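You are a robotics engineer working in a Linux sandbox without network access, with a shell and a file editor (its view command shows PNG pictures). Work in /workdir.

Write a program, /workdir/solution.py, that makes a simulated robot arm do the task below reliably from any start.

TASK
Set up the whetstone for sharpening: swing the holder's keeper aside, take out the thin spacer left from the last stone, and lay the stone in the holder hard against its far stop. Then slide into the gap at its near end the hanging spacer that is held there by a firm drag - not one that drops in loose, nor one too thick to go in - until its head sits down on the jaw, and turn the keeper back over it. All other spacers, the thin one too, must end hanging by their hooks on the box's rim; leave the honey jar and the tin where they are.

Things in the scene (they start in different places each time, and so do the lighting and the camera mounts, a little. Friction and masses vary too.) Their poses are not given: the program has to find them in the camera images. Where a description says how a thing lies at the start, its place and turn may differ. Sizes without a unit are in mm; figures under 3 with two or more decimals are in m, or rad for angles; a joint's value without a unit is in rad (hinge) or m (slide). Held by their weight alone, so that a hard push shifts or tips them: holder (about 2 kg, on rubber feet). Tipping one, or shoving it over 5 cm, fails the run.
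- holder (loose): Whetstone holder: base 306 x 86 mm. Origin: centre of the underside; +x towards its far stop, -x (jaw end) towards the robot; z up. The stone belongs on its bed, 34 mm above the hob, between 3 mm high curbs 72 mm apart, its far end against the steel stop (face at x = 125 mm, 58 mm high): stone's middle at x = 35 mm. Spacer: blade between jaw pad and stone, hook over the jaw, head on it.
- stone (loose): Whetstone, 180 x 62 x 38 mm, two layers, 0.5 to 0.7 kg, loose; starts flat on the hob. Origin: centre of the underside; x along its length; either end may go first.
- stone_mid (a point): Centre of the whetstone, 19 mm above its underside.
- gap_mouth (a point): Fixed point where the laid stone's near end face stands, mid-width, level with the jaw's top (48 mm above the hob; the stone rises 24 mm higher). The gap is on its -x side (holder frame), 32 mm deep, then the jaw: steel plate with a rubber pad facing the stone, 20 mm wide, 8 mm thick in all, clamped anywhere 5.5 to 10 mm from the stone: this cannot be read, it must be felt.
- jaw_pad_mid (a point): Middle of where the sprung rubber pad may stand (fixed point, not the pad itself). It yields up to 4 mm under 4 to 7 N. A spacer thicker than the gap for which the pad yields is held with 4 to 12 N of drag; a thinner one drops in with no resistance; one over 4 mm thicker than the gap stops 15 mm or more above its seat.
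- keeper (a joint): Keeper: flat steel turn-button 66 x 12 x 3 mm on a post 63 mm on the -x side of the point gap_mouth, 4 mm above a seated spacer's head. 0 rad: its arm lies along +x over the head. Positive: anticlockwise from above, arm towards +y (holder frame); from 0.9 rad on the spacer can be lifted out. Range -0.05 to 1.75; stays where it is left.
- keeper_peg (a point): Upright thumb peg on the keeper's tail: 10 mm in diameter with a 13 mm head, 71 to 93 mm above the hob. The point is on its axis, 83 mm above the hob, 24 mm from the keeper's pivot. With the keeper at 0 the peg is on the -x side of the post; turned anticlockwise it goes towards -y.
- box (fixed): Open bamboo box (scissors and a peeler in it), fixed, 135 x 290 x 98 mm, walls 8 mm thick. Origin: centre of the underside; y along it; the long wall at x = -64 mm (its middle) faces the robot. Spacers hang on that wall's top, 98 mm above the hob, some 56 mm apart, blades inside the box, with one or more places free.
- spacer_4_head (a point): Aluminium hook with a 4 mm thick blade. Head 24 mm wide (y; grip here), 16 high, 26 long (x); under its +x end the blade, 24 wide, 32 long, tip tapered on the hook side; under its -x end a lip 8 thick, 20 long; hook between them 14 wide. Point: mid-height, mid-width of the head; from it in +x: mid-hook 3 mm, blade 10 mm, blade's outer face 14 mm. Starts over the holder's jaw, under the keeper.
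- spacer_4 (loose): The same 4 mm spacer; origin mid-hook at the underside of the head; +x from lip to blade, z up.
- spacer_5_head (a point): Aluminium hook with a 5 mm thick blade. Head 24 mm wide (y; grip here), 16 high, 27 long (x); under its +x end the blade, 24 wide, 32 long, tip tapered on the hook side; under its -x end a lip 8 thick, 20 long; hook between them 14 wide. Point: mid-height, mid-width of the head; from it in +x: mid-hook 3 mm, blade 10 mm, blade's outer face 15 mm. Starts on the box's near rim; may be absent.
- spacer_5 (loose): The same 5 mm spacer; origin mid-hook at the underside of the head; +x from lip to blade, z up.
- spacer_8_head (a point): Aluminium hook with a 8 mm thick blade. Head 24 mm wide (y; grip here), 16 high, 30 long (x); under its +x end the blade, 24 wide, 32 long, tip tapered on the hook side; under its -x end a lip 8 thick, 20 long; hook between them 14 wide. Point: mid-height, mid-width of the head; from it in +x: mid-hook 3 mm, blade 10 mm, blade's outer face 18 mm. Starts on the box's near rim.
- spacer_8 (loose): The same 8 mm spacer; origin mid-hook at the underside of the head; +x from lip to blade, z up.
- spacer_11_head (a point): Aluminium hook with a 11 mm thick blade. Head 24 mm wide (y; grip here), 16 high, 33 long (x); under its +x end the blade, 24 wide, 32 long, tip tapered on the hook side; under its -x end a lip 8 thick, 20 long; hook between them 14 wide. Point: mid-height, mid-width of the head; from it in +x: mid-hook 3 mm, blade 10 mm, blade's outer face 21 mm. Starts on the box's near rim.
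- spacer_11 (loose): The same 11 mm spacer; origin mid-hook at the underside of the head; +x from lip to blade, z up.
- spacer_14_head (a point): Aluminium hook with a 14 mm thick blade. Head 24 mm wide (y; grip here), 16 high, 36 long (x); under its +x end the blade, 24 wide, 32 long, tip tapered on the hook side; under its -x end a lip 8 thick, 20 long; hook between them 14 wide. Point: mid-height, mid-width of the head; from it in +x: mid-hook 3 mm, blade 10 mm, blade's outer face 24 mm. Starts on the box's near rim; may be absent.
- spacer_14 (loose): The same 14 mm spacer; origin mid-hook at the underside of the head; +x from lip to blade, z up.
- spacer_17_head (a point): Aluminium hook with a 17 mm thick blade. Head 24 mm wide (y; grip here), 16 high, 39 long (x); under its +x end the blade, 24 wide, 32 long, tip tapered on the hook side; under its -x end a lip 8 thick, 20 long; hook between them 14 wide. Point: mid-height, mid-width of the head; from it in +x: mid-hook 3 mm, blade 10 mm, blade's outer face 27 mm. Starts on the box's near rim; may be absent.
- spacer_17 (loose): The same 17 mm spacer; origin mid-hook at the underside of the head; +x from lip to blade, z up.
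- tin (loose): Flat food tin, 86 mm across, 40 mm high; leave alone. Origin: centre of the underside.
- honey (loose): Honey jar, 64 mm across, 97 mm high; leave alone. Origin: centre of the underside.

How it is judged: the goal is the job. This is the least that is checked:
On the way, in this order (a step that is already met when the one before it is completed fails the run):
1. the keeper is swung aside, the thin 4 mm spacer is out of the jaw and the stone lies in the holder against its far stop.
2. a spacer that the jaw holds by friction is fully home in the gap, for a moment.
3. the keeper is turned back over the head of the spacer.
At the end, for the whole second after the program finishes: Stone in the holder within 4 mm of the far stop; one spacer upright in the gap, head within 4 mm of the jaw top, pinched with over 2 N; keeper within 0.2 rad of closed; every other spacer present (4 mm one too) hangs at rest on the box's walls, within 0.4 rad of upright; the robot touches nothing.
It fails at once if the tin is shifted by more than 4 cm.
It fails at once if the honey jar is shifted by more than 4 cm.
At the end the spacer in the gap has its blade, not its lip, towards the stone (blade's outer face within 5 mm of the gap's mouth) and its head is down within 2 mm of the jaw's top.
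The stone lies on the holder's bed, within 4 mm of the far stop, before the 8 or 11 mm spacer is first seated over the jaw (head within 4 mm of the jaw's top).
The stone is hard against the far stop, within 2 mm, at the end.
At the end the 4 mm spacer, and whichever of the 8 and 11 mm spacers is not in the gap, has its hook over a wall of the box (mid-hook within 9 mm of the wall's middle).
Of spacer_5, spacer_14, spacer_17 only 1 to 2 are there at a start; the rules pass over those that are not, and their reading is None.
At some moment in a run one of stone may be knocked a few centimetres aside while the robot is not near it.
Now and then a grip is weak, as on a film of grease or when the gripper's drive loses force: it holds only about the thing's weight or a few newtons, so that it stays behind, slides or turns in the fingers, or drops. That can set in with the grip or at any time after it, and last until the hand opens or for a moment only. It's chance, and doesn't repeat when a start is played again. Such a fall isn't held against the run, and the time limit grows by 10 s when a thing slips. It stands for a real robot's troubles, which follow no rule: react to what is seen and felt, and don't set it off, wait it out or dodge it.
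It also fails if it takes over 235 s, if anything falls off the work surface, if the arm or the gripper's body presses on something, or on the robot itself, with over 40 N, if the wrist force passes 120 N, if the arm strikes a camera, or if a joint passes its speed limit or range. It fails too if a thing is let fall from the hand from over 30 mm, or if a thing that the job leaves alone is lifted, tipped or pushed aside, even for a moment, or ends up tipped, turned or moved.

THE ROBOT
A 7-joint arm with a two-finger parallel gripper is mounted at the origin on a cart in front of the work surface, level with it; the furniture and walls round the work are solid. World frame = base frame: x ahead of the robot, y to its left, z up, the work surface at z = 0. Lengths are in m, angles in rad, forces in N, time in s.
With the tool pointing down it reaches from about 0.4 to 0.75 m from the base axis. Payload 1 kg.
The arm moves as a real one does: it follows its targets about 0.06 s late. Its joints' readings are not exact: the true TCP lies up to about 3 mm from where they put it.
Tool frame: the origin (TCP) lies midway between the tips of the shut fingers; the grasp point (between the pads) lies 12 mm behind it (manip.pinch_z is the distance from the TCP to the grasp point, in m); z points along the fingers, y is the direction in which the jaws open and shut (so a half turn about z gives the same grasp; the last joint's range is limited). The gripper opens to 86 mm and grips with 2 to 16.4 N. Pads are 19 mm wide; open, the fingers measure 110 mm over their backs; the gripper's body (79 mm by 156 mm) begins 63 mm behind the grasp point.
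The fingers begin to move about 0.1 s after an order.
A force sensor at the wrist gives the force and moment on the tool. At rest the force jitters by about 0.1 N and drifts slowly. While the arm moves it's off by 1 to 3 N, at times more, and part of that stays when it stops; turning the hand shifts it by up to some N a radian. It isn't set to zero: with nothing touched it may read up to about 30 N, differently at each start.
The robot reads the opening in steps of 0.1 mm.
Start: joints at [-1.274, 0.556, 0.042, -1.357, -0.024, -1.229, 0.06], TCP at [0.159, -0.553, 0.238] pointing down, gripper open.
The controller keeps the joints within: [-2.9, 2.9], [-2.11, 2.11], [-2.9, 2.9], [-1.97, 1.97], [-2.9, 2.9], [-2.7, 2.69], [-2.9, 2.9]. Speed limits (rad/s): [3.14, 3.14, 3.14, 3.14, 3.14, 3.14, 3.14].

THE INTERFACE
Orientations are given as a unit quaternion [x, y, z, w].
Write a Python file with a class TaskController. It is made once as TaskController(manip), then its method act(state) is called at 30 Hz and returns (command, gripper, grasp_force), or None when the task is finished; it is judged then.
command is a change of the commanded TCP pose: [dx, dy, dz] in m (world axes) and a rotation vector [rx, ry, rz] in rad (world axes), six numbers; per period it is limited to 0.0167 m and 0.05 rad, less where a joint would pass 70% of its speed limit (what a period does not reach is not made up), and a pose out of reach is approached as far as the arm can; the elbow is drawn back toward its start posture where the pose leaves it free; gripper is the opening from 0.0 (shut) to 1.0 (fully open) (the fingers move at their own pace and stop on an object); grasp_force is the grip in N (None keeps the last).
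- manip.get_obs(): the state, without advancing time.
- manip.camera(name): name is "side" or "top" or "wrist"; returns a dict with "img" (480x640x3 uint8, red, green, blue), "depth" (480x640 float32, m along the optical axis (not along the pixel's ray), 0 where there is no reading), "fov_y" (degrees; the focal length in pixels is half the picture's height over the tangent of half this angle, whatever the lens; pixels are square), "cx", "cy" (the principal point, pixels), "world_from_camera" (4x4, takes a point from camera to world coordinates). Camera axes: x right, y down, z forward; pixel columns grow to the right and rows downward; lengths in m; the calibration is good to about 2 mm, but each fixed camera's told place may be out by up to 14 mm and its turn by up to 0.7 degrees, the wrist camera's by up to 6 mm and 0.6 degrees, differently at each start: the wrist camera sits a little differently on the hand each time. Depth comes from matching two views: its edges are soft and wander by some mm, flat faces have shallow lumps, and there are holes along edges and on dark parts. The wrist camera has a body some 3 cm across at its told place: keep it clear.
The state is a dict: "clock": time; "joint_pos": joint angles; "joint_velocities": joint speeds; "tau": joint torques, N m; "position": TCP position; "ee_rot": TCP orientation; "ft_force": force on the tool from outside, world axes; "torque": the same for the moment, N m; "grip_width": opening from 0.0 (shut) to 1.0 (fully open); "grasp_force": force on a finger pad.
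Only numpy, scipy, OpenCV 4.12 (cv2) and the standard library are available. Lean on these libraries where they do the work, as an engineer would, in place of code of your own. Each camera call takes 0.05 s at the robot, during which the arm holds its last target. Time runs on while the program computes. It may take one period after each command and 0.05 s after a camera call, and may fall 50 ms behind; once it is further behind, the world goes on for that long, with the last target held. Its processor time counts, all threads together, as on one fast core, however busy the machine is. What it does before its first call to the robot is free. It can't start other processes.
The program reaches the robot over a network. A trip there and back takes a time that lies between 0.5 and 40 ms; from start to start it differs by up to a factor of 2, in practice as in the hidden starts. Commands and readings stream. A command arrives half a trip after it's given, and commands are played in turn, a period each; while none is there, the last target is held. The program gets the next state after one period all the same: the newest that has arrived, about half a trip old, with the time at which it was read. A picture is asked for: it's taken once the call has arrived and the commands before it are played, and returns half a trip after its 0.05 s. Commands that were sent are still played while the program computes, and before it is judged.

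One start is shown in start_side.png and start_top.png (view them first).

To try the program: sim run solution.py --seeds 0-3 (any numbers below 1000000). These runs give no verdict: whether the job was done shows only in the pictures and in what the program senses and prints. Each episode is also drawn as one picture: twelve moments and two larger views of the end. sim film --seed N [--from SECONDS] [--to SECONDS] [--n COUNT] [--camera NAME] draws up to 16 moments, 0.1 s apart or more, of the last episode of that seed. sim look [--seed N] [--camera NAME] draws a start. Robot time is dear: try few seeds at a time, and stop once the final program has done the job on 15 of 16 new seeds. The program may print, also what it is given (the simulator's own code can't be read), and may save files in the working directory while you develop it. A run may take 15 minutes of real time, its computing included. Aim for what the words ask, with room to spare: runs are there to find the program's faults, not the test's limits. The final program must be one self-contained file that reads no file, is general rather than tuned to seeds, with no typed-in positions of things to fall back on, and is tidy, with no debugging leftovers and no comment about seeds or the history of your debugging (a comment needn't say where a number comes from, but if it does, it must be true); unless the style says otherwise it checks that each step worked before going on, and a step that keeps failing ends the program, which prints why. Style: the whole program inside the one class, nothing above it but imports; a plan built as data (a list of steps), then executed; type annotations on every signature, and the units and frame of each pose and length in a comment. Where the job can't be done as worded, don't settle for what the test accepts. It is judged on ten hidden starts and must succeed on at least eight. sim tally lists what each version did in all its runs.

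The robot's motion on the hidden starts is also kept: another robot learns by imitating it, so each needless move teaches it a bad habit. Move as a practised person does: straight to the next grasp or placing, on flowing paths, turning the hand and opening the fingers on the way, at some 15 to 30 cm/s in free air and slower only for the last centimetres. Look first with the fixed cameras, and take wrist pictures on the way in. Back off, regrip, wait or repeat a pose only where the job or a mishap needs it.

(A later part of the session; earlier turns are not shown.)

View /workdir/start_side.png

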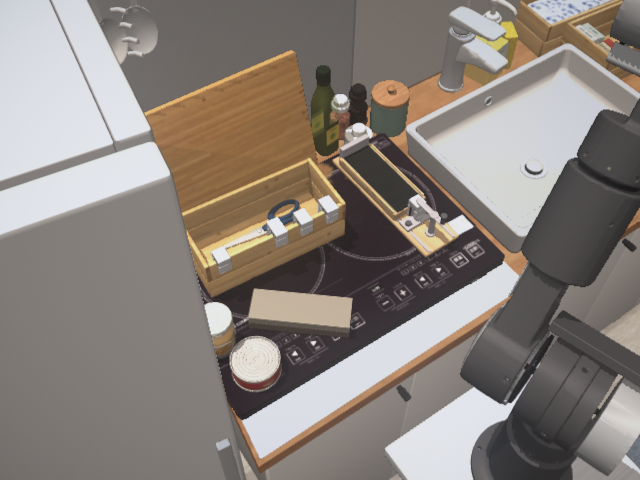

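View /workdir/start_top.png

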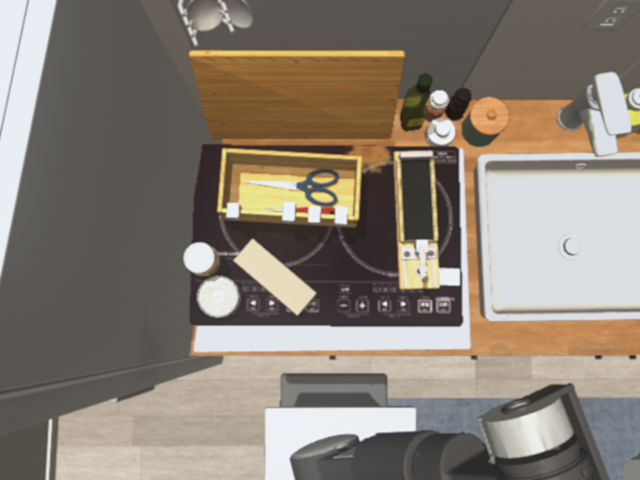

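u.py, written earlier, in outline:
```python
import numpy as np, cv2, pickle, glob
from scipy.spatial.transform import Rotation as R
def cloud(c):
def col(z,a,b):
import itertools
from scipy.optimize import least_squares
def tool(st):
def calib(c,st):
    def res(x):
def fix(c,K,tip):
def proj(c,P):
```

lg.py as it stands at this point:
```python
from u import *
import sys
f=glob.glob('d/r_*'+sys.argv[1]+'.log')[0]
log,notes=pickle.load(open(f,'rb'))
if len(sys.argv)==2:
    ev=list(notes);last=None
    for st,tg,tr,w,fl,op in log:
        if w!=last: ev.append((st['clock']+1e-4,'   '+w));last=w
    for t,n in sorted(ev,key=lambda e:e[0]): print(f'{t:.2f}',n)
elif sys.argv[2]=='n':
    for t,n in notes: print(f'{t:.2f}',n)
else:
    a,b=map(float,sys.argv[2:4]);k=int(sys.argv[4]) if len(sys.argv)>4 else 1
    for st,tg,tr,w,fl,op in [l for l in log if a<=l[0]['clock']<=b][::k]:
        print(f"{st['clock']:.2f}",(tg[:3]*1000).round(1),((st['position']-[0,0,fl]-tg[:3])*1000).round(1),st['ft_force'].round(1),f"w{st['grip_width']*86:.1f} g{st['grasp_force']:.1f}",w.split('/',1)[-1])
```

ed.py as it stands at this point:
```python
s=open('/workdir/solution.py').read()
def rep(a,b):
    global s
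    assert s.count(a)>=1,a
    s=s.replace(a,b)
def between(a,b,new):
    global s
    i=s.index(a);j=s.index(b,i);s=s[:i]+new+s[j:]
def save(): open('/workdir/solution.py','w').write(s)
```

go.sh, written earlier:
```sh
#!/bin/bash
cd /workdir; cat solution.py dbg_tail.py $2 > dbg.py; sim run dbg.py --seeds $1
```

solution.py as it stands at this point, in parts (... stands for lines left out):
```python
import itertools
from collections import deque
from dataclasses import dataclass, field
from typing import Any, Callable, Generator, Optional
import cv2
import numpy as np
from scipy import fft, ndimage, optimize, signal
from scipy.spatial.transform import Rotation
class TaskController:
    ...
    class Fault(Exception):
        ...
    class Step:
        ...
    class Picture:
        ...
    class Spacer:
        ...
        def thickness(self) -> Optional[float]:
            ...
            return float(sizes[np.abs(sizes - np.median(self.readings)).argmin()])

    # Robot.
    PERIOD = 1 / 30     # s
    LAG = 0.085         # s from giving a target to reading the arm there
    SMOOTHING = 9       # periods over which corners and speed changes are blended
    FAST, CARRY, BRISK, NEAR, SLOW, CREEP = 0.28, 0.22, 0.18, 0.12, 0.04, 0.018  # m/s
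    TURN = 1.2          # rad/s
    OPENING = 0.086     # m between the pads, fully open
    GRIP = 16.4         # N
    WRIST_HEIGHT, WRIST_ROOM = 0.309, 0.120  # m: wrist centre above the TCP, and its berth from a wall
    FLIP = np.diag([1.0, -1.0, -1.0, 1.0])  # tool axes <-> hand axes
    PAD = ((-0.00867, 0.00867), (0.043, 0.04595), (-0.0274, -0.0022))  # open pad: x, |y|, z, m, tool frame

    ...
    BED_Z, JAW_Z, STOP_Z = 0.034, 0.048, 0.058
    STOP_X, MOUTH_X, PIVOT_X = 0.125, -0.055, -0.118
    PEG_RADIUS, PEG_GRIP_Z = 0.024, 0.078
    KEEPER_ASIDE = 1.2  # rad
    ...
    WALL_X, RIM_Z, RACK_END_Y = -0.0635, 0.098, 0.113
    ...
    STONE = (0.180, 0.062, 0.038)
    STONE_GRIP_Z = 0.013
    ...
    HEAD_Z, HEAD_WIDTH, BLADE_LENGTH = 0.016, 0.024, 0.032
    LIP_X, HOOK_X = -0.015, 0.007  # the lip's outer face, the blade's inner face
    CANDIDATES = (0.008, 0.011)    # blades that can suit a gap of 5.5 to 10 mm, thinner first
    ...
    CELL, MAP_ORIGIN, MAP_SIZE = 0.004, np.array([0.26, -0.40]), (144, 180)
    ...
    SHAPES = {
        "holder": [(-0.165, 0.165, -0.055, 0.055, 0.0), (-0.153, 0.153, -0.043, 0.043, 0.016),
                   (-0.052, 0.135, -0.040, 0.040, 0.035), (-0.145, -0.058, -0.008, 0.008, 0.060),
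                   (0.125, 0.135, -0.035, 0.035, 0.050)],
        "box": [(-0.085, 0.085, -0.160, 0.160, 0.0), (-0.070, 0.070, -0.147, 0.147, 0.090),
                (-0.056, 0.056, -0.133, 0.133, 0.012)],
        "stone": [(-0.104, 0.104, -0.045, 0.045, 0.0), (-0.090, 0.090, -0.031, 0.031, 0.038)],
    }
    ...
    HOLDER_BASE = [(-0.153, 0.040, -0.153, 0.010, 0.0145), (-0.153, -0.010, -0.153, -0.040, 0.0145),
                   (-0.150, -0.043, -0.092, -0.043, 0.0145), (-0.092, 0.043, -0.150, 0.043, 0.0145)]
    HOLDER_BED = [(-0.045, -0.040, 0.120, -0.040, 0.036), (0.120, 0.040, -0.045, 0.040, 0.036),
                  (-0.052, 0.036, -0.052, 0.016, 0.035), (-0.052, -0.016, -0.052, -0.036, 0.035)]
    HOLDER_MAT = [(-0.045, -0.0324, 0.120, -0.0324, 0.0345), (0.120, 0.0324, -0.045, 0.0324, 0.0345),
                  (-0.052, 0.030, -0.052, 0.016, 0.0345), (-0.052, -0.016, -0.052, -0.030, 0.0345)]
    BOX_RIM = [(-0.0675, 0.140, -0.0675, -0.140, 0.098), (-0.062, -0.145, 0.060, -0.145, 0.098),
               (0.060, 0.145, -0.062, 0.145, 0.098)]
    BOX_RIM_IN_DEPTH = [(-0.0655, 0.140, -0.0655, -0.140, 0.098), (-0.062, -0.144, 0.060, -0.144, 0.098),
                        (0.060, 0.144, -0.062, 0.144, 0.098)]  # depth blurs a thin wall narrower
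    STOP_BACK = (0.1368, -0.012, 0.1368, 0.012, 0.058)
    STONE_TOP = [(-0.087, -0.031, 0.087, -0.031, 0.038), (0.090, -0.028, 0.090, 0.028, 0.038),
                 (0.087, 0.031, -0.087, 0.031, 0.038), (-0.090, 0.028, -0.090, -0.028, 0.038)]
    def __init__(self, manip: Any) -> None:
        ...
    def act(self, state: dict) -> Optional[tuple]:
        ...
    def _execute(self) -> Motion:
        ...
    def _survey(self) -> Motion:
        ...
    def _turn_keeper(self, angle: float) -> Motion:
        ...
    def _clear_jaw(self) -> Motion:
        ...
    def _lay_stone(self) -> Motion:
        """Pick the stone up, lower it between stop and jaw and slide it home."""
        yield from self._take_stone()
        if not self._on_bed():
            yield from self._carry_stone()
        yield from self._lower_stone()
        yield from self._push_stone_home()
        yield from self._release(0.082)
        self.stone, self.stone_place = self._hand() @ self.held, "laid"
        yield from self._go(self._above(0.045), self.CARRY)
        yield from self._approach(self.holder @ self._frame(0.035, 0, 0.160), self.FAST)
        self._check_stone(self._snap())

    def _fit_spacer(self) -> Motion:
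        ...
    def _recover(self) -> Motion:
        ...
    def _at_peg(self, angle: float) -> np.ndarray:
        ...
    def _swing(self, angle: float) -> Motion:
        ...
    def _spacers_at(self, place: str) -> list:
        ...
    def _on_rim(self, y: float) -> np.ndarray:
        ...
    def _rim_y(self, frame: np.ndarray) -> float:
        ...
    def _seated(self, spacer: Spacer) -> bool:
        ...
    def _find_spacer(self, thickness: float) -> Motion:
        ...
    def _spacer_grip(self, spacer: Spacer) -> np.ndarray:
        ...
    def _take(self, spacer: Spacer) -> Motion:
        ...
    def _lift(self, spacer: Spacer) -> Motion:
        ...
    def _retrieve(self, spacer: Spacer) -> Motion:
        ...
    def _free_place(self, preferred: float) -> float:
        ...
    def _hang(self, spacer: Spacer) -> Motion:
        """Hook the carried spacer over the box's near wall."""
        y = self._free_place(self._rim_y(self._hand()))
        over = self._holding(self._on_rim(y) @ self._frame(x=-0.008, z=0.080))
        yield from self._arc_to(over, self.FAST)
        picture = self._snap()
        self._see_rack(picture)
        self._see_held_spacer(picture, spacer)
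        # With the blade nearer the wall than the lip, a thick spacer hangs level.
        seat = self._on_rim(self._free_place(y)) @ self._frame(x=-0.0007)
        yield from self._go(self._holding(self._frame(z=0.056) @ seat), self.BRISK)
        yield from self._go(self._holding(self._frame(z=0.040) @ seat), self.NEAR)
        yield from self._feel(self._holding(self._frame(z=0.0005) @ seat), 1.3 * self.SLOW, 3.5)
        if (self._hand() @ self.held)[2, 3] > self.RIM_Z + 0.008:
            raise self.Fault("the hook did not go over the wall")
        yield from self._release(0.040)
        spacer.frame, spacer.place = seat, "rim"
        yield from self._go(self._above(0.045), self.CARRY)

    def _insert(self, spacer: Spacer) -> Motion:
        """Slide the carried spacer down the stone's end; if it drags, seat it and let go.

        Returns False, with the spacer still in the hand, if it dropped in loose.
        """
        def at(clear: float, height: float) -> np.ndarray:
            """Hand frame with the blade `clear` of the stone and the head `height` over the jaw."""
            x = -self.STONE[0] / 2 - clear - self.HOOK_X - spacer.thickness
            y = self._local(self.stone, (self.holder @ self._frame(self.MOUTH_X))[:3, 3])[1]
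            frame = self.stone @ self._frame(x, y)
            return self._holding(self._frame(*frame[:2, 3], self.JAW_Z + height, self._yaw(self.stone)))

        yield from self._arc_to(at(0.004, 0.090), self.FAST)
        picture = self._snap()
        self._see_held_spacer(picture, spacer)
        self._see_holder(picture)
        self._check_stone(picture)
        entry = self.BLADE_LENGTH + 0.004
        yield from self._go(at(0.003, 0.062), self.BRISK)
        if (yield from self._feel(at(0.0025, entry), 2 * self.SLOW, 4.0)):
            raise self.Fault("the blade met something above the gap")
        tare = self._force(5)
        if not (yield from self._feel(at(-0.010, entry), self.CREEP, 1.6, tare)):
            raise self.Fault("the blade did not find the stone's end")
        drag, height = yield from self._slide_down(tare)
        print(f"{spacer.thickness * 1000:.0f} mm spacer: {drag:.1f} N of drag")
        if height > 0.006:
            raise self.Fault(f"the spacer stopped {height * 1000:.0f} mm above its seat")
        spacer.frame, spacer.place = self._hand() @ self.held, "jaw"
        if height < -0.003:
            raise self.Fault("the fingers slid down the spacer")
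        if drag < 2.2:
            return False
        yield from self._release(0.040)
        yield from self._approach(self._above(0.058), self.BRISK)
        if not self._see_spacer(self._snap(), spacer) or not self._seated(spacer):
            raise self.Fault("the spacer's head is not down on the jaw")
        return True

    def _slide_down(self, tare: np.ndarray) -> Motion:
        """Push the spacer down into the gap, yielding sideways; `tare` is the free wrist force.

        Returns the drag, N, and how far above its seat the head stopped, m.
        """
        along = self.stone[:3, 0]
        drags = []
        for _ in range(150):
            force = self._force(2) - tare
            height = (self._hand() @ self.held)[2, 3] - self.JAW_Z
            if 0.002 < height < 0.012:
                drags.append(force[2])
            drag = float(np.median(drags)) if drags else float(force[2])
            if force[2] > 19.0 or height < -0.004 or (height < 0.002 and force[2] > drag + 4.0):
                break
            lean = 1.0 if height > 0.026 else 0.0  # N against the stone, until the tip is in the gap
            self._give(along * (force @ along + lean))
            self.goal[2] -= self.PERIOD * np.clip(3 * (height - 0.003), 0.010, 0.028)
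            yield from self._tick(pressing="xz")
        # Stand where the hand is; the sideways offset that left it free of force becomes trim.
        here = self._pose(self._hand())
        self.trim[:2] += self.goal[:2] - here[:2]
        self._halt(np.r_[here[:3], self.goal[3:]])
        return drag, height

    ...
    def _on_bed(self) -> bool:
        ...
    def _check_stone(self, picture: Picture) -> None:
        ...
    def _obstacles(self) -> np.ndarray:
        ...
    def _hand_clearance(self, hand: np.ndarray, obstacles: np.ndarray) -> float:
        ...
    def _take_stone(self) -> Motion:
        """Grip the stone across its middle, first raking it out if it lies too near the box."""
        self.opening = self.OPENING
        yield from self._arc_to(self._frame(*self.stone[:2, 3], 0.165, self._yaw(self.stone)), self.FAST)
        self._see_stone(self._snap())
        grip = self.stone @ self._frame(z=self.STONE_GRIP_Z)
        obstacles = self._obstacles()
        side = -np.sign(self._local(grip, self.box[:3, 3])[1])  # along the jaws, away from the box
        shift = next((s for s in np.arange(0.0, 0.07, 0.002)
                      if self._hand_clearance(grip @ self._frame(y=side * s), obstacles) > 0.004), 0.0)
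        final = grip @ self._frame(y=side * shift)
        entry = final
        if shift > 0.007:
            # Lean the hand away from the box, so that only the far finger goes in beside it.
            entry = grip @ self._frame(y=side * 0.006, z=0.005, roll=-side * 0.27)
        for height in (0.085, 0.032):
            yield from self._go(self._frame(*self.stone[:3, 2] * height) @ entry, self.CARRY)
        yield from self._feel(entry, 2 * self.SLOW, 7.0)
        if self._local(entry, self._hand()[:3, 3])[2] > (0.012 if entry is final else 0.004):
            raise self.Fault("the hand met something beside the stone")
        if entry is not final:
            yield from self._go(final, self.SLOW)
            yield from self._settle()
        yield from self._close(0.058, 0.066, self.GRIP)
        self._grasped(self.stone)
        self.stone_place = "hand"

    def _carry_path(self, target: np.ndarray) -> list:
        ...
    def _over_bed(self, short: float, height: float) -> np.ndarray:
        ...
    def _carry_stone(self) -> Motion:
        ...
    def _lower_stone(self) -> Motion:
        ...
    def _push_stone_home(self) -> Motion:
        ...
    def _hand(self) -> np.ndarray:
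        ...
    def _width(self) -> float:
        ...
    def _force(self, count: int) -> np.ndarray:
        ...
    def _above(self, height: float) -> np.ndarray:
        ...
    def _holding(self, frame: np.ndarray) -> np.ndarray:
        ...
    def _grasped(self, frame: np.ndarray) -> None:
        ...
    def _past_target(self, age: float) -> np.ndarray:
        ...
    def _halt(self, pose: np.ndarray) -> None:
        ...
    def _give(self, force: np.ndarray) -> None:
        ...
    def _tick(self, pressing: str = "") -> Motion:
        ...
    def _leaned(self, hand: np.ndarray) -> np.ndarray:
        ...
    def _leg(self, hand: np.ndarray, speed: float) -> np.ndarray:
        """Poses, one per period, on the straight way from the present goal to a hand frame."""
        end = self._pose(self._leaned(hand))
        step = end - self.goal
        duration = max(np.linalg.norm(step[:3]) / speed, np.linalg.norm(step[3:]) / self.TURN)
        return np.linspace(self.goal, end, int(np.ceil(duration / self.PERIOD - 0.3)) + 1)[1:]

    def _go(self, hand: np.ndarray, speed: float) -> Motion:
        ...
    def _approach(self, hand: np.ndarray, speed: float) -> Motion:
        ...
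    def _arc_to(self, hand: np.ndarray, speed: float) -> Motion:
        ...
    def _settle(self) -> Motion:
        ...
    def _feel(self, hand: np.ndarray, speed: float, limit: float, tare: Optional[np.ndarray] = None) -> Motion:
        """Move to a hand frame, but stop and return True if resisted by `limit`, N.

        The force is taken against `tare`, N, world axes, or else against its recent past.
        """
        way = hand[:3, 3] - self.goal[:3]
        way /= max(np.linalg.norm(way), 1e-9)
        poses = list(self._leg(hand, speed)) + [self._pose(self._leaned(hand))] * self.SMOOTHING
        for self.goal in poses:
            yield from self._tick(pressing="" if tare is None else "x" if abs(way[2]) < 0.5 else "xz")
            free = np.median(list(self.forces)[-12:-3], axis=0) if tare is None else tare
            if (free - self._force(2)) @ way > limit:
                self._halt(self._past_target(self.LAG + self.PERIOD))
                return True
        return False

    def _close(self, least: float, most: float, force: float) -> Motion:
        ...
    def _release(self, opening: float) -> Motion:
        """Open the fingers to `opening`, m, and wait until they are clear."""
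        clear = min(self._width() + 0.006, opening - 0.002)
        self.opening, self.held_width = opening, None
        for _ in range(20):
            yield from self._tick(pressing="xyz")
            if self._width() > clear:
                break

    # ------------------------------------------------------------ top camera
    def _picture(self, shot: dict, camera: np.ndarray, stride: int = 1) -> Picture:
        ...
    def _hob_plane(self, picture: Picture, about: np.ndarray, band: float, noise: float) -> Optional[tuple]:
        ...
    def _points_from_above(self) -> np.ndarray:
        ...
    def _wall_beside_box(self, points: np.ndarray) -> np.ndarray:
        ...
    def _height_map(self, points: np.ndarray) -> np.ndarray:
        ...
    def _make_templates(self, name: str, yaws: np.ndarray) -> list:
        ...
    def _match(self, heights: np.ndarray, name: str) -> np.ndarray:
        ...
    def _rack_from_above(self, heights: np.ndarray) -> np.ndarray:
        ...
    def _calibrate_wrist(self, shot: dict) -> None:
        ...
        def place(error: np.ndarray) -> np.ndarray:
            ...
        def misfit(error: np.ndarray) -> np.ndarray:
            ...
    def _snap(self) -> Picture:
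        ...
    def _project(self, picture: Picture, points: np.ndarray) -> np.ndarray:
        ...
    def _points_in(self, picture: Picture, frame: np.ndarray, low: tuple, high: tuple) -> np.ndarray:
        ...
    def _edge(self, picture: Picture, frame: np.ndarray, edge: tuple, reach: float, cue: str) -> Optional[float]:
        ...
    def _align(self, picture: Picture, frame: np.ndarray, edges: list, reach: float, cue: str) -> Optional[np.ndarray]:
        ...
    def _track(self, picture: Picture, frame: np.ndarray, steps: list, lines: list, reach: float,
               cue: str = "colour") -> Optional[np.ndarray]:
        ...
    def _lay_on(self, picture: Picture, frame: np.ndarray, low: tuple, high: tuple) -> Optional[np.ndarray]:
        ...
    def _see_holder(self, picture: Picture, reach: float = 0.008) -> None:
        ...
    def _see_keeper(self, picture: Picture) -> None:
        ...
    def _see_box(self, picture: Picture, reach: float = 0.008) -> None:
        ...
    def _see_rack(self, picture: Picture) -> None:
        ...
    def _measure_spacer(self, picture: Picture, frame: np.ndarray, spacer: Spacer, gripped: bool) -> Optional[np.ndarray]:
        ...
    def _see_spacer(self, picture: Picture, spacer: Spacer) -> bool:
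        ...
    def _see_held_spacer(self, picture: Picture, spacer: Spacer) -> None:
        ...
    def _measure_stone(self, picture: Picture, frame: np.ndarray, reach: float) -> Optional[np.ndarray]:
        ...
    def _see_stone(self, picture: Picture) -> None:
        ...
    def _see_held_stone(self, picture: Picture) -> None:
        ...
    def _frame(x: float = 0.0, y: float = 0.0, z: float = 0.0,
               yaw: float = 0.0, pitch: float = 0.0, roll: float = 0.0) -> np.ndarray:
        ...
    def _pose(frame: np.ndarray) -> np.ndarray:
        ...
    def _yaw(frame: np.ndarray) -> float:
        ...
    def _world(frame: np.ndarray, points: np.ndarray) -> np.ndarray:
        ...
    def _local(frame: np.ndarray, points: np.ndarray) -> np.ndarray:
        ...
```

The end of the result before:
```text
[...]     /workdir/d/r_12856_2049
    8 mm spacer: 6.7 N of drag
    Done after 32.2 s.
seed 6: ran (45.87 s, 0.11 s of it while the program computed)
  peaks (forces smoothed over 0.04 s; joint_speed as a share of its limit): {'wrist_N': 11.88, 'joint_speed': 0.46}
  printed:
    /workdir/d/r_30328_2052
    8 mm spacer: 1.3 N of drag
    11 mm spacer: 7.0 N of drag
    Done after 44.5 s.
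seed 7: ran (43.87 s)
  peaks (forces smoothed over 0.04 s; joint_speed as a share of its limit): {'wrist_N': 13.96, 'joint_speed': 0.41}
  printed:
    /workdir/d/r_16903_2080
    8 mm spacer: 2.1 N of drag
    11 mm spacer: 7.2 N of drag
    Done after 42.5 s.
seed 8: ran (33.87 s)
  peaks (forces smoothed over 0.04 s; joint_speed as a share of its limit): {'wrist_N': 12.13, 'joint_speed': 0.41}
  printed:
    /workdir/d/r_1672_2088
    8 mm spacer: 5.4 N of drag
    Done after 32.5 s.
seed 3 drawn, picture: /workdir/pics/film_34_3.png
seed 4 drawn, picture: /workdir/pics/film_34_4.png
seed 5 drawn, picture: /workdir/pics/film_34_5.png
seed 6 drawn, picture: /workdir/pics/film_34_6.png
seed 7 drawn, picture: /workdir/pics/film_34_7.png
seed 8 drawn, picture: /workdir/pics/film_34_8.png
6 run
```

```bash
cd /workdir; cat > dr.py <<'E'
from u import *
import sys
for f in sorted(sum([glob.glob('d/r_*'+a+'.log') for a in sys.argv[1:]],[])):
    log,notes=pickle.load(open(f,'rb'));prev=''
    for i,l in enumerate(log):
        if l[3].endswith('slide_down') and not prev.endswith('slide_down'):
            j=i
            while log[j][3].endswith('insert/feel') or j==i: j-=1
            seg=[k for k in range(j,i) if log[k][1][2]<0.0865][3:8];tare=np.mean([log[k][0]['ft_force'] for k in seg],0)
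            k=i
            while k<len(log) and log[k][3].endswith('slide_down'): k+=1
            L=log[i:k+12:3];print(f,round(l[0]['clock'],1))
            print(' h ',' '.join('%5.1f'%(x[0]['position'][2]*1000-50) for x in L))
            print(' x ',' '.join('%5.1f'%((x[0]['position'][0]-L[0][0]['position'][0])*1000) for x in L))
            for a in (0,2): print(' F'+'xyz'[a],' '.join('%5.1f'%(x[0]['ft_force']-tare)[a] for x in L))
        prev=l[3]
E
python3 dr.py ''; python3 lg.py 2048 51.3 52.6 2; python3 lg.py 2051 12.8 14.4 2;  for i in 2048 2049 2052 2080 2088; do python3 lg.py $i n | grep -E "check_stone|see_stone"; done
```

```text
d/r_12856_2049.log 25.4
 h   34.5  34.5  33.8  31.4  29.7  29.1  26.7  23.1  20.2  18.5  15.8  13.3   9.8   7.1   4.4   2.4   1.0   0.0  -0.2  -0.2  -2.5  -1.0
 x    0.0   0.1   0.0  -0.2  -0.3  -0.4  -0.4  -1.0  -0.4  -0.3  -0.3  -0.3  -0.3  -0.3  -0.3  -0.3  -0.3  -0.3  -0.3  -0.3  -4.3  -2.6
 Fx  -2.4  -3.6  -5.3  -3.1  -2.0  -1.7  -0.5  -0.6   0.3   0.3   0.4  -0.3   0.7   0.5   0.4   0.4   0.1   0.5  -0.8   0.3  -1.4   1.0
 Fz   0.3   0.3   3.5   2.3   1.3   1.3   0.6   0.8   5.6   8.4   9.5   8.9   6.4   6.5   6.2   6.3   6.3   6.2  11.5   9.2  -0.5   1.5
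d/r_1672_2088.log 26.0
 h   36.8  36.7  35.9  33.6  31.5  30.7  28.0  24.5  21.3  19.4  16.5  14.0  10.7   7.9   4.9   2.5   0.9   0.8  -0.5  -0.6  -1.3
 x    0.0   0.1   0.1  -0.1  -0.4  -0.5  -0.5  -0.6  -0.5  -0.4  -0.4  -0.4  -0.3  -0.3  -0.4  -0.4  -0.5  -0.4  -3.1  -4.0  -5.2
 Fx   nan   nan   nan   nan   nan   nan   nan   nan   nan   nan   nan   nan   nan   nan   nan   nan   nan   nan   nan   nan   nan
 Fz   nan   nan   nan   nan   nan   nan   nan   nan   nan   nan   nan   nan   nan   nan   nan   nan   nan   nan   nan   nan   nan
d/r_16903_2080.log 25.4
 h   35.2  35.1  34.8  33.0  31.3  29.7  26.6  23.3  19.8  17.3  14.9  12.2   9.2   6.0   2.9   0.5  -0.1  -0.1  -0.2   1.3
 x    0.0   0.0   0.1  -0.2  -0.3  -0.5  -0.6  -1.6  -3.0  -2.3  -1.8  -1.4  -1.4  -1.4  -1.3  -1.0  -0.9  -0.9  -0.8  -0.3
 Fx  -2.3  -3.4  -5.5  -4.3  -3.5  -2.1  -0.2   0.1  -0.3   0.5   0.9   1.9   2.4   2.8   2.5   1.7  -1.3  -3.1  -3.2  -1.0
 Fz   1.5   1.4   4.0   3.0   1.8   1.4  -0.4  -0.0   0.1   0.7   2.0   1.2   2.1   1.9   1.8   1.1   7.6  11.0  11.0  -2.3
d/r_16903_2080.log 35.7
 h   36.0  36.0  35.5  33.8  31.9  30.8  28.0  24.6  21.9  19.8  16.7  13.7  10.0   7.1   4.7   3.3   2.2   1.2   1.1   1.1  -0.1  -0.2  -0.2
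 x    0.0   0.1   0.0  -0.2  -0.5  -0.6  -0.7  -1.4  -0.7  -0.6  -0.6  -0.5  -0.4  -0.4  -0.3  -0.3  -0.3  -0.4  -0.4  -0.4  -1.3  -2.7  -4.9
 Fx   nan   nan   nan   nan   nan   nan   nan   nan   nan   nan   nan   nan   nan   nan   nan   nan   nan   nan   nan   nan   nan   nan   nan
 Fz   nan   nan   nan   nan   nan   nan   nan   nan   nan   nan   nan   nan   nan   nan   nan   nan   nan   nan   nan   nan   nan   nan   nan
d/r_28525_2048.log 26.8
 h   37.1  36.9  36.3  34.3  32.7  30.6  27.2  24.0  21.0  18.0  15.5  12.7   9.9   7.1   4.7   3.2   2.0   1.8   1.7   1.7   4.0
 x    0.0   0.1   0.2  -0.1  -0.3  -0.3  -0.4  -0.4  -1.4  -1.9  -1.3  -1.1  -1.1  -1.1  -1.0  -1.0  -0.9  -0.8  -0.8  -0.8  -1.1
 Fx   nan   nan   nan   nan   nan   nan   nan   nan   nan   nan   nan   nan   nan   nan   nan   nan   nan   nan   nan   nan   nan
 Fz   nan   nan   nan   nan   nan   nan   nan   nan   nan   nan   nan   nan   nan   nan   nan   nan   nan   nan   nan   nan   nan
d/r_28525_2048.log 50.0
 h   35.6  35.7  35.4  34.1  32.8  29.5  26.7  24.8  22.2  19.9  16.7  14.0  11.1   8.3   5.7   5.3   5.2   4.2   4.3   4.6
 x    0.0   0.2   2.7   2.5   2.3   2.1   2.2   2.3   2.5   2.7   2.5   2.5   2.6   2.7   2.8   2.9   3.0   0.8  -0.5  -2.9
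 Fx  -2.6  -3.7  -3.3  -2.7  -1.5  -0.5  -0.0  -0.6  -1.1  -1.2   0.1  -0.4   0.1   0.4   0.8  -1.9  -1.9  -0.0  -0.2  -0.3
 Fz   0.7   1.1   2.2   1.1   1.3   0.3   5.9   9.6  10.5  11.1   7.5   8.0   7.1   7.3   6.9  20.0  20.4   1.1   1.2  -0.3
d/r_28525_2048.log 56.8
 h   36.0  36.0  35.6  33.8  32.3  30.3  27.1  23.9  21.5  19.6  17.0  14.4  11.0   8.3   5.7   3.6   2.2   1.2   0.6   0.6  -0.6  -0.4   0.3
 x    0.0   0.1   0.1  -0.0  -0.2  -0.3  -0.4  -1.0  -0.3  -0.2  -0.2  -0.2  -0.2  -0.2  -0.2  -0.2  -0.2  -0.2  -0.2  -0.2  -1.8  -2.5  -4.8
 Fx  -2.3  -3.1  -5.1  -3.9  -3.2  -2.3  -0.8  -0.3   0.6   0.5  -0.2  -0.4   0.3   0.2  -0.2   0.1   0.0   0.0  -1.1  -1.5  -0.6  -0.2  -0.3
 Fz   0.5   0.3   3.1   2.7   2.3   1.3   0.3   1.0   5.5   8.2   9.6  10.1   6.3   6.4   6.9   6.7   6.5   6.6  10.7  13.1   0.5   2.0   0.1
d/r_30328_2052.log 26.6
 h   36.5  36.5  36.0  34.2  32.2  31.1  28.2  24.9  21.5  19.0  16.4  13.4  10.4   7.5   5.0   3.2   2.8   2.7   2.9   7.1
 x    0.0   0.1   0.2  -0.1  -0.4  -0.5  -0.6  -1.3  -2.5  -1.8  -1.4  -1.2  -1.2  -1.2  -1.2  -1.2  -1.0  -1.0  -1.0  -1.2
 Fx   nan   nan   nan   nan   nan   nan   nan   nan   nan   nan   nan   nan   nan   nan   nan   nan   nan   nan   nan   nan
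 Fz   nan   nan   nan   nan   nan   nan   nan   nan   nan   nan   nan   nan   nan   nan   nan   nan   nan   nan   nan   nan
d/r_30328_2052.log 37.5
 h   35.5  35.4  34.8  33.0  31.2  29.9  26.6  23.6  21.7  18.9  16.3  13.6  10.5   7.8   5.3   3.3   2.0   1.0   0.5   0.5  -0.4  -0.7  -0.2
 x    0.0   0.1   0.1  -0.1  -0.3  -0.3  -0.4  -0.5  -0.4  -0.4  -0.4  -0.4  -0.4  -0.4  -0.4  -0.4  -0.4  -0.4  -0.4  -0.4  -1.7  -3.3  -5.2
 Fx   nan   nan   nan   nan   nan   nan   nan   nan   nan   nan   nan   nan   nan   nan   nan   nan   nan   nan   nan   nan   nan   nan   nan
 Fz   nan   nan   nan   nan   nan   nan   nan   nan   nan   nan   nan   nan   nan   nan   nan   nan   nan   nan   nan   nan   nan   nan   nan
51.32 [ 444.6 -144.6   53.5] [ 3.9 -0.3  5.6] [ 3.2 -0.1  6.6] w23.9 g16.4 insert/slide_down
51.38 [ 444.8 -144.6   51.9] [ 3.7 -0.3  5.4] [ 3.2 -0.1  6.3] w23.9 g16.4 insert/slide_down
51.45 [ 445.  -144.6   50.6] [ 3.6 -0.3  4.9] [3.5 0.1 6.4] w23.9 g16.4 insert/slide_down
51.52 [ 444.8 -144.6   49.6] [ 3.8 -0.3  5.6] [ 1.7  1.4 16. ] w23.9 g16.4 insert/slide_down
51.58 [ 448.8 -145.    55.1] [ 0. -0.  0.] [ 0.6  2.5 20.6] w23.9 g16.4 insert/release
51.65 [ 448.8 -145.    55.1] [ 0.  0. -0.] [ 0.8  1.7 19.9] w23.9 g16.4 insert/release
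51.72 [ 448.8 -145.    55.1] [-0.2  0.2  0. ] [ 4.6 -0.7  1.5] w24.6 g0.0 insert/release
51.78 [ 448.8 -145.    55.4] [-3.8  2.1 -2.2] [ 2.3  0.8 -0.8] w32.6 g0.0 insert/approach/go
51.85 [ 448.8 -145.    57.6] [-3.5  1.6 -3.4] [ 2.6 -0.   0.7] w38.2 g0.0 insert/approach/go
51.92 [ 448.8 -145.    63.4] [-4.   1.8 -9.4] [ 4.1 -0.4 -0. ] w39.5 g0.0 insert/approach/go
51.98 [ 441.9 -141.8   56.4] [-0. -0.  0.] [ 1.9  0.4 -0.7] w39.9 g0.0 release
52.05 [ 441.9 -141.8   56.4] [ 1.6 -0.6  7. ] [2.6 0.3 3. ] w40.0 g0.0 release
52.12 [ 441.9 -141.8   56.4] [ 2.8 -0.4  4.8] [ 4.4  0.2 -0.4] w40.7 g0.0 release
52.18 [ 441.9 -141.8   56.7] [-2.3  0.6  2.2] [ 0.4  0.6 -0.4] w48.7 g0.0 go
52.25 [ 441.9 -141.8   59. ] [ 0.7 -0.2  1. ] [ 4.1 -0.4  1.1] w55.5 g0.0 go
52.32 [ 441.9 -141.8   65.1] [-1.7  1.1 -6.2] [ 1.7  0.8 -0. ] w57.3 g0.0 go
52.38 [ 441.9 -141.8   75. ] [ -2.3   1.  -15.1] [ 3.5 -0.6 -0.1] w57.8 g0.0 go
52.45 [ 441.9 -141.8   86.9] [ -6.3   2.8 -22.1] [ 0.8  0.6 -2.1] w57.9 g0.0 go
52.52 [ 441.9 -141.8   99.1] [ -5.1   2.5 -22.6] [2.2 1.3 0.4] w57.9 g0.0 go
52.58 [ 441.9 -141.8  111.3] [ -3.    1.7 -21.4] [2.9 1.3 1.4] w57.9 g0.0 go
12.82 [480.4  22.2 164.8] [ 4.3  3.8 -1. ] [-6.1 -0.2 -2.2] w86.0 g0.0 take_stone/arc_to/approach
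12.96 [479.3  20.8 163.8] [ 0.7 -2.2  1.4] [-7.  -1.2 -1.8] w86.0 g0.0 take_stone/go
13.03 [478.7  20.2 159.2] [2.8 0.1 5.5] [-5.7  0.4 -1.6] w86.0 g0.0 take_stone/go
13.09 [477.7  19.4 150.1] [ 4.7  1.1 12.2] [-5.5  0.  -1.2] w86.0 g0.0 take_stone/go
13.16 [476.4  18.3 137.5] [ 6.3  1.3 18.2] [-4.8 -0.6 -2.1] w86.0 g0.0 take_stone/go
13.22 [474.9  17.2 123.8] [ 6.   1.1 21.5] [-5.1 -0.2 -3.2] w86.0 g0.0 take_stone/go
13.29 [473.7  16.2 109.8] [ 1.   1.1 26. ] [-8.4  0.3 -2.4] w86.0 g0.0 take_stone/go
13.36 [473.   15.6  95.3] [ 3.   3.3 31.5] [-6.8  0.7 -1.5] w86.0 g0.0 take_stone/go
13.43 [472.7  15.4  80.5] [ 2.7  4.7 34.2] [-6.1  0.7 -1.3] w86.0 g0.0 take_stone/go
13.49 [472.7  15.4  66.2] [ 1.4  6.2 32.9] [-7.   0.1 -1.7] w86.0 g0.0 take_stone/feel
13.56 [472.7  15.4  54.3] [ 1.3  6.5 28.8] [-6.4  0.2 -2.7] w86.0 g0.0 take_stone/feel
13.62 [472.7  15.4  45.7] [ 1.7  5.8 23.6] [-6.5  0.8 -3.3] w86.0 g0.0 take_stone/feel
13.69 [472.6  15.4  39.5] [ 1.4  6.3 19. ] [-6.5  0.3 -2.5] w86.0 g0.0 take_stone/feel
13.76 [472.6  15.4  34.2] [ 1.8  7.6 17. ] [-6.8 -0.2 -2.7] w86.0 g0.0 take_stone/feel
13.82 [472.6  15.4  28.9] [ 2.2  6.3 17.3] [-5.9 -0.2 -2. ] w86.0 g0.0 take_stone/feel
13.89 [472.6  15.4  24. ] [ 2.5  3.5 17.3] [-5.7 -0.3 -2. ] w86.0 g0.0 take_stone/feel
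13.96 [472.6  15.4  20.4] [ 2.1  2.1 15.6] [-6.6 -0.3 -1.9] w86.0 g0.0 take_stone/feel
14.03 [472.6  15.4  18.7] [ 1.5  1.8 12.6] [-6.9 -0.1 -1.9] w86.0 g0.0 take_stone/feel
14.09 [472.6  15.4  18.2] [ 1.   1.3 10. ] [-5.7  0.2 -2.4] w86.0 g0.0 take_stone/feel
14.16 [473.4  16.3  27.1] [0. 0. 0.] [-6.  -0.1 -2.2] w86.0 g0.0 release
14.22 [473.4  16.3  28.1] [-1.7 -0.5 -0.7] [-4.5  0.9 -4.3] w86.0 g0.0 go
14.29 [473.4  16.3  32.1] [-4.5 -1.3  1.2] [-8.3 -0.4 -1.4] w86.0 g0.0 go
14.36 [473.4  16.3  40.2] [-2.9 -0.7 -4.9] [-5.3 -0.3 -3. ] w86.0 g0.0 go
12.36 _see_stone [ 4.1460e-01  8.9500e-02  1.0000e-04 -1.4112e+00 -1.0000e-04 -6.2000e-03] fridge [-0.0103  0.4059  0.     -0.1314  0.      0.    ]
19.82 _check_stone [ 0.5507 -0.1427  0.0343  0.0272  0.0007 -0.0011] [ 0.0347 -0.0001  0.0343  0.0127  0.0007 -0.0011] stop 0.0005 short 0.0008
25.26 _check_stone [ 5.520e-01 -1.444e-01  3.450e-02  6.800e-03  5.000e-04  4.000e-03] [ 0.0359 -0.0011  0.0345 -0.0078  0.0005  0.004 ] stop None short None
35.42 _check_stone [ 0.5444 -0.145   0.0346 -0.0063 -0.0006 -0.0028] [ 0.0283 -0.0015  0.0346 -0.0208 -0.0006 -0.0028] stop None short None
40.26 _see_stone [ 5.438e-01 -1.450e-01  3.430e-02  4.900e-03  1.300e-03 -4.000e-04] fridge [-0.0103  0.4059  0.     -0.1314  0.      0.    ]
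44.42 _check_stone [ 0.5505 -0.144   0.0343  0.0205  0.0008 -0.0011] [ 0.0345 -0.0006  0.0343  0.006   0.0008 -0.0011] stop None short None
48.72 _check_stone [ 5.520e-01 -1.445e-01  3.450e-02  1.040e-02  8.000e-04  5.000e-04] [ 0.0359 -0.0014  0.0345 -0.0041  0.0008  0.0005] stop None short None
55.38 _check_stone [ 0.5519 -0.1435  0.0344  0.0044 -0.0012  0.0083] [ 0.0358 -0.0008  0.0344 -0.0102 -0.0012  0.0083] stop None short None
12.70 _see_stone [ 4.1080e-01  6.4200e-02  3.0000e-04 -1.3687e+00  9.0000e-04 -1.0000e-04] fridge [ 0.0029  0.4185  0.     -0.1446  0.      0.    ]
19.97 _check_stone [ 0.5853 -0.1665  0.0346 -0.0635  0.0016 -0.0046] [ 0.0353  0.0006  0.0346 -0.0012  0.0016 -0.0046] stop None short None
24.00 _check_stone [ 5.859e-01 -1.665e-01  3.470e-02 -6.710e-02 -3.000e-04  1.600e-03] [ 0.0359  0.0005  0.0347 -0.0049 -0.0003  0.0016] stop None short None
12.14 _see_stone [ 4.507e-01  1.252e-01  2.000e-04 -7.933e-01  6.000e-04  6.000e-03] fridge [-0.0049  0.4054  0.     -0.1296  0.      0.    ]
19.53 _check_stone [ 5.530e-01 -1.554e-01  3.440e-02 -4.100e-02  3.000e-04 -2.300e-03] [ 0.0357  0.0015  0.0344 -0.0006  0.0003 -0.0023] stop 0.0001 short -0.0006
25.19 _check_stone [ 0.5534 -0.1561  0.0347 -0.044  -0.001   0.0024] [ 0.0361  0.0009  0.0347 -0.0037 -0.001   0.0024] stop None short None
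36.08 _check_stone [ 5.536e-01 -1.580e-01  3.450e-02 -5.420e-02 -5.000e-04  1.100e-03] [ 0.0364 -0.001   0.0345 -0.0139 -0.0005  0.0011] stop None short None
12.81 _see_stone [ 4.6910e-01 -4.5000e-03  3.0000e-04 -1.2716e+00  1.5000e-03 -1.3900e-02] fridge [ 0.0031  0.4159  0.     -0.141   0.      0.    ]
19.77 _check_stone [ 5.527e-01 -1.831e-01  3.430e-02 -6.840e-02 -1.000e-04 -1.400e-03] [ 0.0352 -0.0002  0.0343  0.0062 -0.0001 -0.0014] stop -0.0003 short -0.0005
23.97 _check_stone [ 0.5532 -0.1835  0.0342 -0.0855  0.0021  0.0047] [ 0.0357  0.0001  0.0342 -0.0109  0.0021  0.0047] stop None short None
34.27 _check_stone [ 0.5532 -0.1833  0.0345 -0.0646  0.0024  0.0017] [ 0.0358 -0.0002  0.0345  0.01    0.0024  0.0017] stop None short None
12.64 _see_stone [ 4.2440e-01  1.0820e-01  1.0000e-04  1.2514e+00 -9.0000e-04  3.3000e-03] fridge [-2.000e-04  4.132e-01  0.000e+00 -1.402e-01  0.000e+00  0.000e+00]
20.51 _check_stone [ 5.573e-01 -1.581e-01  3.430e-02  6.470e-02 -5.000e-04  3.000e-04] [ 0.0351  0.0006  0.0343 -0.0085 -0.0005  0.0003] stop -0.0004 short -0.0005
24.44 _check_stone [ 5.574e-01 -1.588e-01  3.440e-02  4.720e-02  2.000e-04  4.000e-04] [ 0.0352  0.      0.0344 -0.026   0.0002  0.0004] stop None short None
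numpy/_core/fromnumeric.py:3860: RuntimeWarning: Mean of empty slice.
  return _methods._mean(a, axis=axis, dtype=dtype,
numpy/_core/_methods.py:144: RuntimeWarning: invalid value encountered in scalar divide
  ret = ret.dtype.type(ret / rcount)
```

```bash
cd /workdir; python3 - <<'E'
from ed import *
rep("drags.append(force[2])","drags.append(force[2] - 0.6 * abs(force @ along))  # less the friction of leaning on one side")
rep("force[2] > drag + 4.0","force[2] > drag + 5.0")
rep("if drag < 2.2:","if drag < 2.3:")
rep("self._give(along * (force @ along + lean))","self._give(along * np.sign(force @ along + lean) * max(abs(force @ along + lean) - 0.4, 0.0))")
rep("along = self.stone[:3, 0]","along = self.holder[:3, 0]")
rep("self.JAW_Z + height, self._yaw(self.stone))","self.JAW_Z + height, self._yaw(self.holder))")
rep('''            if self._width() > clear:
                break
''','''            if self._width() > clear:
                break
        self.forces.extend([self.forces[-1]] * len(self.forces))
''')
rep('''        duration = max(np.linalg.norm(step[:3]) / speed, np.linalg.norm(step[3:]) / self.TURN)''','''        duration = max(np.linalg.norm(step[:3]) / speed, abs(step[3]) / self.TURN, np.linalg.norm(step[4:]) / self.TILT)''')
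rep("    TURN = 1.2          # rad/s","    TURN, TILT = 1.2, 0.4  # rad/s")
rep('''        poses = list(self._leg(hand, speed)) + [self._pose(self._leaned(hand))] * self.SMOOTHING
        for self.goal in poses:
''','''        poses = self._leg(hand, speed)
        for count in range(len(poses) + 3 * self.SMOOTHING):
            if count < len(poses):
                self.goal = poses[count]
            elif count >= len(poses) + self.SMOOTHING and np.linalg.norm(self._hand()[:3, 3] - self.goal[:3]) < 0.0025:
                break
''')
rep('''        for height in (0.085, 0.032):
            yield from self._go(self._frame(*self.stone[:3, 2] * height) @ entry, self.CARRY)''','''        for height in (0.085, 0.032):
            speed = self.CARRY if entry is final else self.NEAR
            yield from self._go(self._frame(*self.stone[:3, 2] * height) @ entry, speed)''')
rep("if shift > 0.007:","if shift > 0.0085:")
rep("self._above(0.045), self.CARRY)\n        yield from self._approach(self.holder @ self._frame(0.035","self._above(0.045), self.CARRY)\n        yield from self._approach(self.holder @ self._frame(0.042")
save()
E
cat > el.py <<'E'
from u import *
def fk(q):
    sg=(1,1,1,-1,1,-1,1);r=np.eye(3);Rs=[]
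    for i,a in enumerate('zyzyzyz'): r=r@R.from_euler(a,sg[i]*q[i]).as_matrix();Rs.append(r)
    s=np.array([0,0,.2822])+Rs[0]@[0,.0943,0];e=s+Rs[1]@[0,0,.4531]+Rs[2]@[0,-.0725,0];w=e+Rs[3]@[0,0,.3519]+Rs[4]@[0,-.0459,0]
    return Rs,e,w
def dist(p):
    a=.3305-.1325*(p[...,0]-.55)-p[...,1];b=.2-p[...,0]
    return np.where(b>0,np.hypot(np.maximum(a,0),b),a*.991)
C=np.array([[np.cos(a),0,np.sin(a)] for a in np.arange(0,6.28,.4)])
if __name__=='__main__':
  for f in sorted(glob.glob('d/r_*.log')):
    log,_=pickle.load(open(f,'rb'));o=[]
    for l in log[::3]:
        Rs,e,w=fk(l[0]['joint_pos']);o.append([dist(e+(C*.045+[0,.155,0])@Rs[2].T).min(),dist(w+(C*.035+[0,.1,0])@Rs[4].T).min(),*np.abs(l[0]['joint_pos'][[2,4,6]]),abs(l[0]['joint_velocities']).max()])
    o=np.array(o);print(f,o.min(0)[:2],o.max(0)[2:].round(2),log[3*o[:,0].argmin()][3])
E
mv d/r_* old; ./go.sh 4,9-19 | grep -v drawn; python3 el.py
```

```text
seed 4: ran (44.18 s)
  peaks (forces smoothed over 0.04 s; joint_speed as a share of its limit): {'wrist_N': 11.87, 'joint_speed': 0.43}
  printed:
    /workdir/d/r_72054_2242
    8 mm spacer: 0.7 N of drag
    11 mm spacer: 6.5 N of drag
    Done after 42.9 s.
seed 9: ran (33.6 s)
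  peaks (forces smoothed over 0.04 s; joint_speed as a share of its limit): {'wrist_N': 15.42, 'joint_speed': 0.41}
  printed:
    /workdir/d/r_30875_2244
    8 mm spacer: 4.3 N of drag
    Done after 32.3 s.
seed 10: ran (44.73 s)
  peaks (forces smoothed over 0.04 s; joint_speed as a share of its limit): {'wrist_N': 14.22, 'joint_speed': 0.4}
  printed:
    /workdir/d/r_20926_2247
    8 mm spacer: 2.1 N of drag
    11 mm spacer: 8.1 N of drag
    Done after 43.4 s.
seed 11: stopped at 103.15 s: the program stopped with an error, or used up its computing time (103.15 s, 0.89 s of it while the program computed)
  peaks (forces smoothed over 0.04 s; joint_speed as a share of its limit): {'wrist_N': 16.15, 'joint_speed': 0.39}
  printed:
    Traceback (most recent call last):
      File "/workdir/dbg.py", line 1142, in act
        if r is None or len(s.log)%300==0: pickle.dump(s.pics,open(s.fn+'.pics','wb'))
                                           ~~~~~~~~~~~^^^^^^^^^^^^^^^^^^^^^^^^^^^^^^^^
    OSError: [Errno 27] File too large
    /workdir/d/r_46953_2245
    8 mm spacer: 0.2 N of drag
    35.0 s: 'fit the spacer that drags', try 1: the stone is 2.8 mm short of the stop
    11 mm spacer: 1.4 N of drag
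    56.1 s: 'fit the spacer that drags', try 2: every spacer tried dropped in loose
    8 mm spacer: -0.1 N of drag
    11 mm spacer: 2.2 N of drag
    78.4 s: 'fit the spacer that drags', try 3: every spacer tried dropped in loose
    8 mm spacer: -0.0 N of drag
    94.1 s: 'fit the spacer that drags', try 4: the stone is 1.5 mm short of the stop
seed 12: stopped at 14.71 s: the arm or the gripper's body pressed on something with over 40 N (arm upper2 on fridge_c0) (14.71 s)
  peaks (forces smoothed over 0.04 s; joint_speed as a share of its limit): {'wrist_N': 7.22, 'joint_speed': 0.53}
  printed:
    /workdir/d/r_26444_2282
seed 13: ran (13.12 s)
  peaks (forces smoothed over 0.04 s; joint_speed as a share of its limit): {'wrist_N': 6.68, 'joint_speed': 0.38}
  printed:
    /workdir/d/r_16607_2285
    9.0 s: 'hang the thin spacer on the box', try 1: the wrist camera does not see the box
    9.9 s: 'hang the thin spacer on the box', try 2: the wrist camera does not see the box
    10.8 s: 'hang the thin spacer on the box', try 3: the wrist camera does not see the box
    11.7 s: 'hang the thin spacer on the box', try 4: the wrist camera does not see the box
    Giving up: could not hang the thin spacer on the box.
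seed 14: ran (38.38 s)
  peaks (forces smoothed over 0.04 s; joint_speed as a share of its limit): {'wrist_N': 15.23, 'joint_speed': 0.39}
  printed:
    /workdir/d/r_38907_2298
    13.9 s: 'lay the stone against the stop', try 1: the stone slides in the fingers
    8 mm spacer: 2.7 N of drag
    Done after 37.0 s.
seed 15: ran (32.64 s)
  peaks (forces smoothed over 0.04 s; joint_speed as a share of its limit): {'wrist_N': 11.86, 'joint_speed': 0.38}
  printed:
    /workdir/d/r_12674_2306
    8 mm spacer: 3.2 N of drag
    Done after 31.3 s.
seed 16: ran (33.83 s)
  peaks (forces smoothed over 0.04 s; joint_speed as a share of its limit): {'wrist_N': 12.8, 'joint_speed': 0.44}
  printed:
    /workdir/d/r_35074_2309
    8 mm spacer: 3.6 N of drag
    Done after 32.5 s.
seed 17: ran (40.9 s)
  peaks (forces smoothed over 0.04 s; joint_speed as a share of its limit): {'wrist_N': 12.57, 'joint_speed': 0.44}
  printed:
    /workdir/d/r_77813_2330
    25.1 s: 'fit the spacer that drags', try 1: the stone is 3.0 mm short of the stop
    33.4 s: 'fit the spacer that drags', try 2: the stone did not reach the stop
    35.1 s: 'fit the spacer that drags', try 3: the wrist camera does not see the stone
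    37.5 s: 'fit the spacer that drags', try 4: the stone slides in the fingers
    39.2 s: 'fit the spacer that drags', try 5: the wrist camera does not see the stone
    39.5 s: 'fit the spacer that drags', try 6: the wrist camera does not see the stone
    Giving up: could not fit the spacer that drags.
seed 18: ran (33.9 s)
  peaks (forces smoothed over 0.04 s; joint_speed as a share of its limit): {'wrist_N': 11.67, 'joint_speed': 0.4}
  printed:
    /workdir/d/r_33415_2338
    8 mm spacer: 3.0 N of drag
    Done after 32.6 s.
seed 19: stopped at 13.42 s: the arm or the gripper's body pressed on something with over 40 N (arm upper2 on fridge_c0) (13.42 s)
  peaks (forces smoothed over 0.04 s; joint_speed as a share of its limit): {'wrist_N': 7.08, 'joint_speed': 0.7}
  printed:
    /workdir/d/r_26173_2346
12 run
d/r_12674_2306.log [0.1131 0.143 ] [0.32 0.27 0.94 1.19] lay_stone/carry_stone/approach
d/r_16607_2285.log [0.201  0.3651] [0.25 0.23 0.94 1.2 ] clear_jaw/take/go
d/r_20926_2247.log [0.0969 0.0648] [0.35 0.26 1.49 1.25] lay_stone/take_stone/feel
d/r_26173_2346.log [0.1073 0.1673] [0.49 0.46 1.2  1.46] lay_stone/take_stone/arc_to/approach/go
d/r_26444_2282.log [-0.0108  0.1368] [0.72 1.26 2.27 1.62] lay_stone/take_stone/feel
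d/r_30875_2244.log [0.0826 0.0403] [0.35 0.38 1.17 1.26] clear_jaw/hang/feel
d/r_33415_2338.log [0.0717 0.0274] [0.35 0.31 0.83 1.26] clear_jaw/hang/feel
d/r_35074_2309.log [0.0802 0.0312] [0.42 0.38 1.04 1.34] lay_stone/take_stone/close
d/r_38907_2298.log [0.0773 0.0105] [0.37 0.38 1.07 1.23] fit_spacer/take/lift/go
d/r_46953_2245.log [0.0761 0.0124] [0.34 0.38 0.94 1.21] fit_spacer/take/lift/go
d/r_72054_2242.log [0.0941 0.0595] [0.24 0.17 1.37 1.33] clear_jaw/hang/release
d/r_77813_2330.log [0.0573 0.0276] [0.57 0.51 1.52 1.37] lay_stone/carry_stone/approach
```

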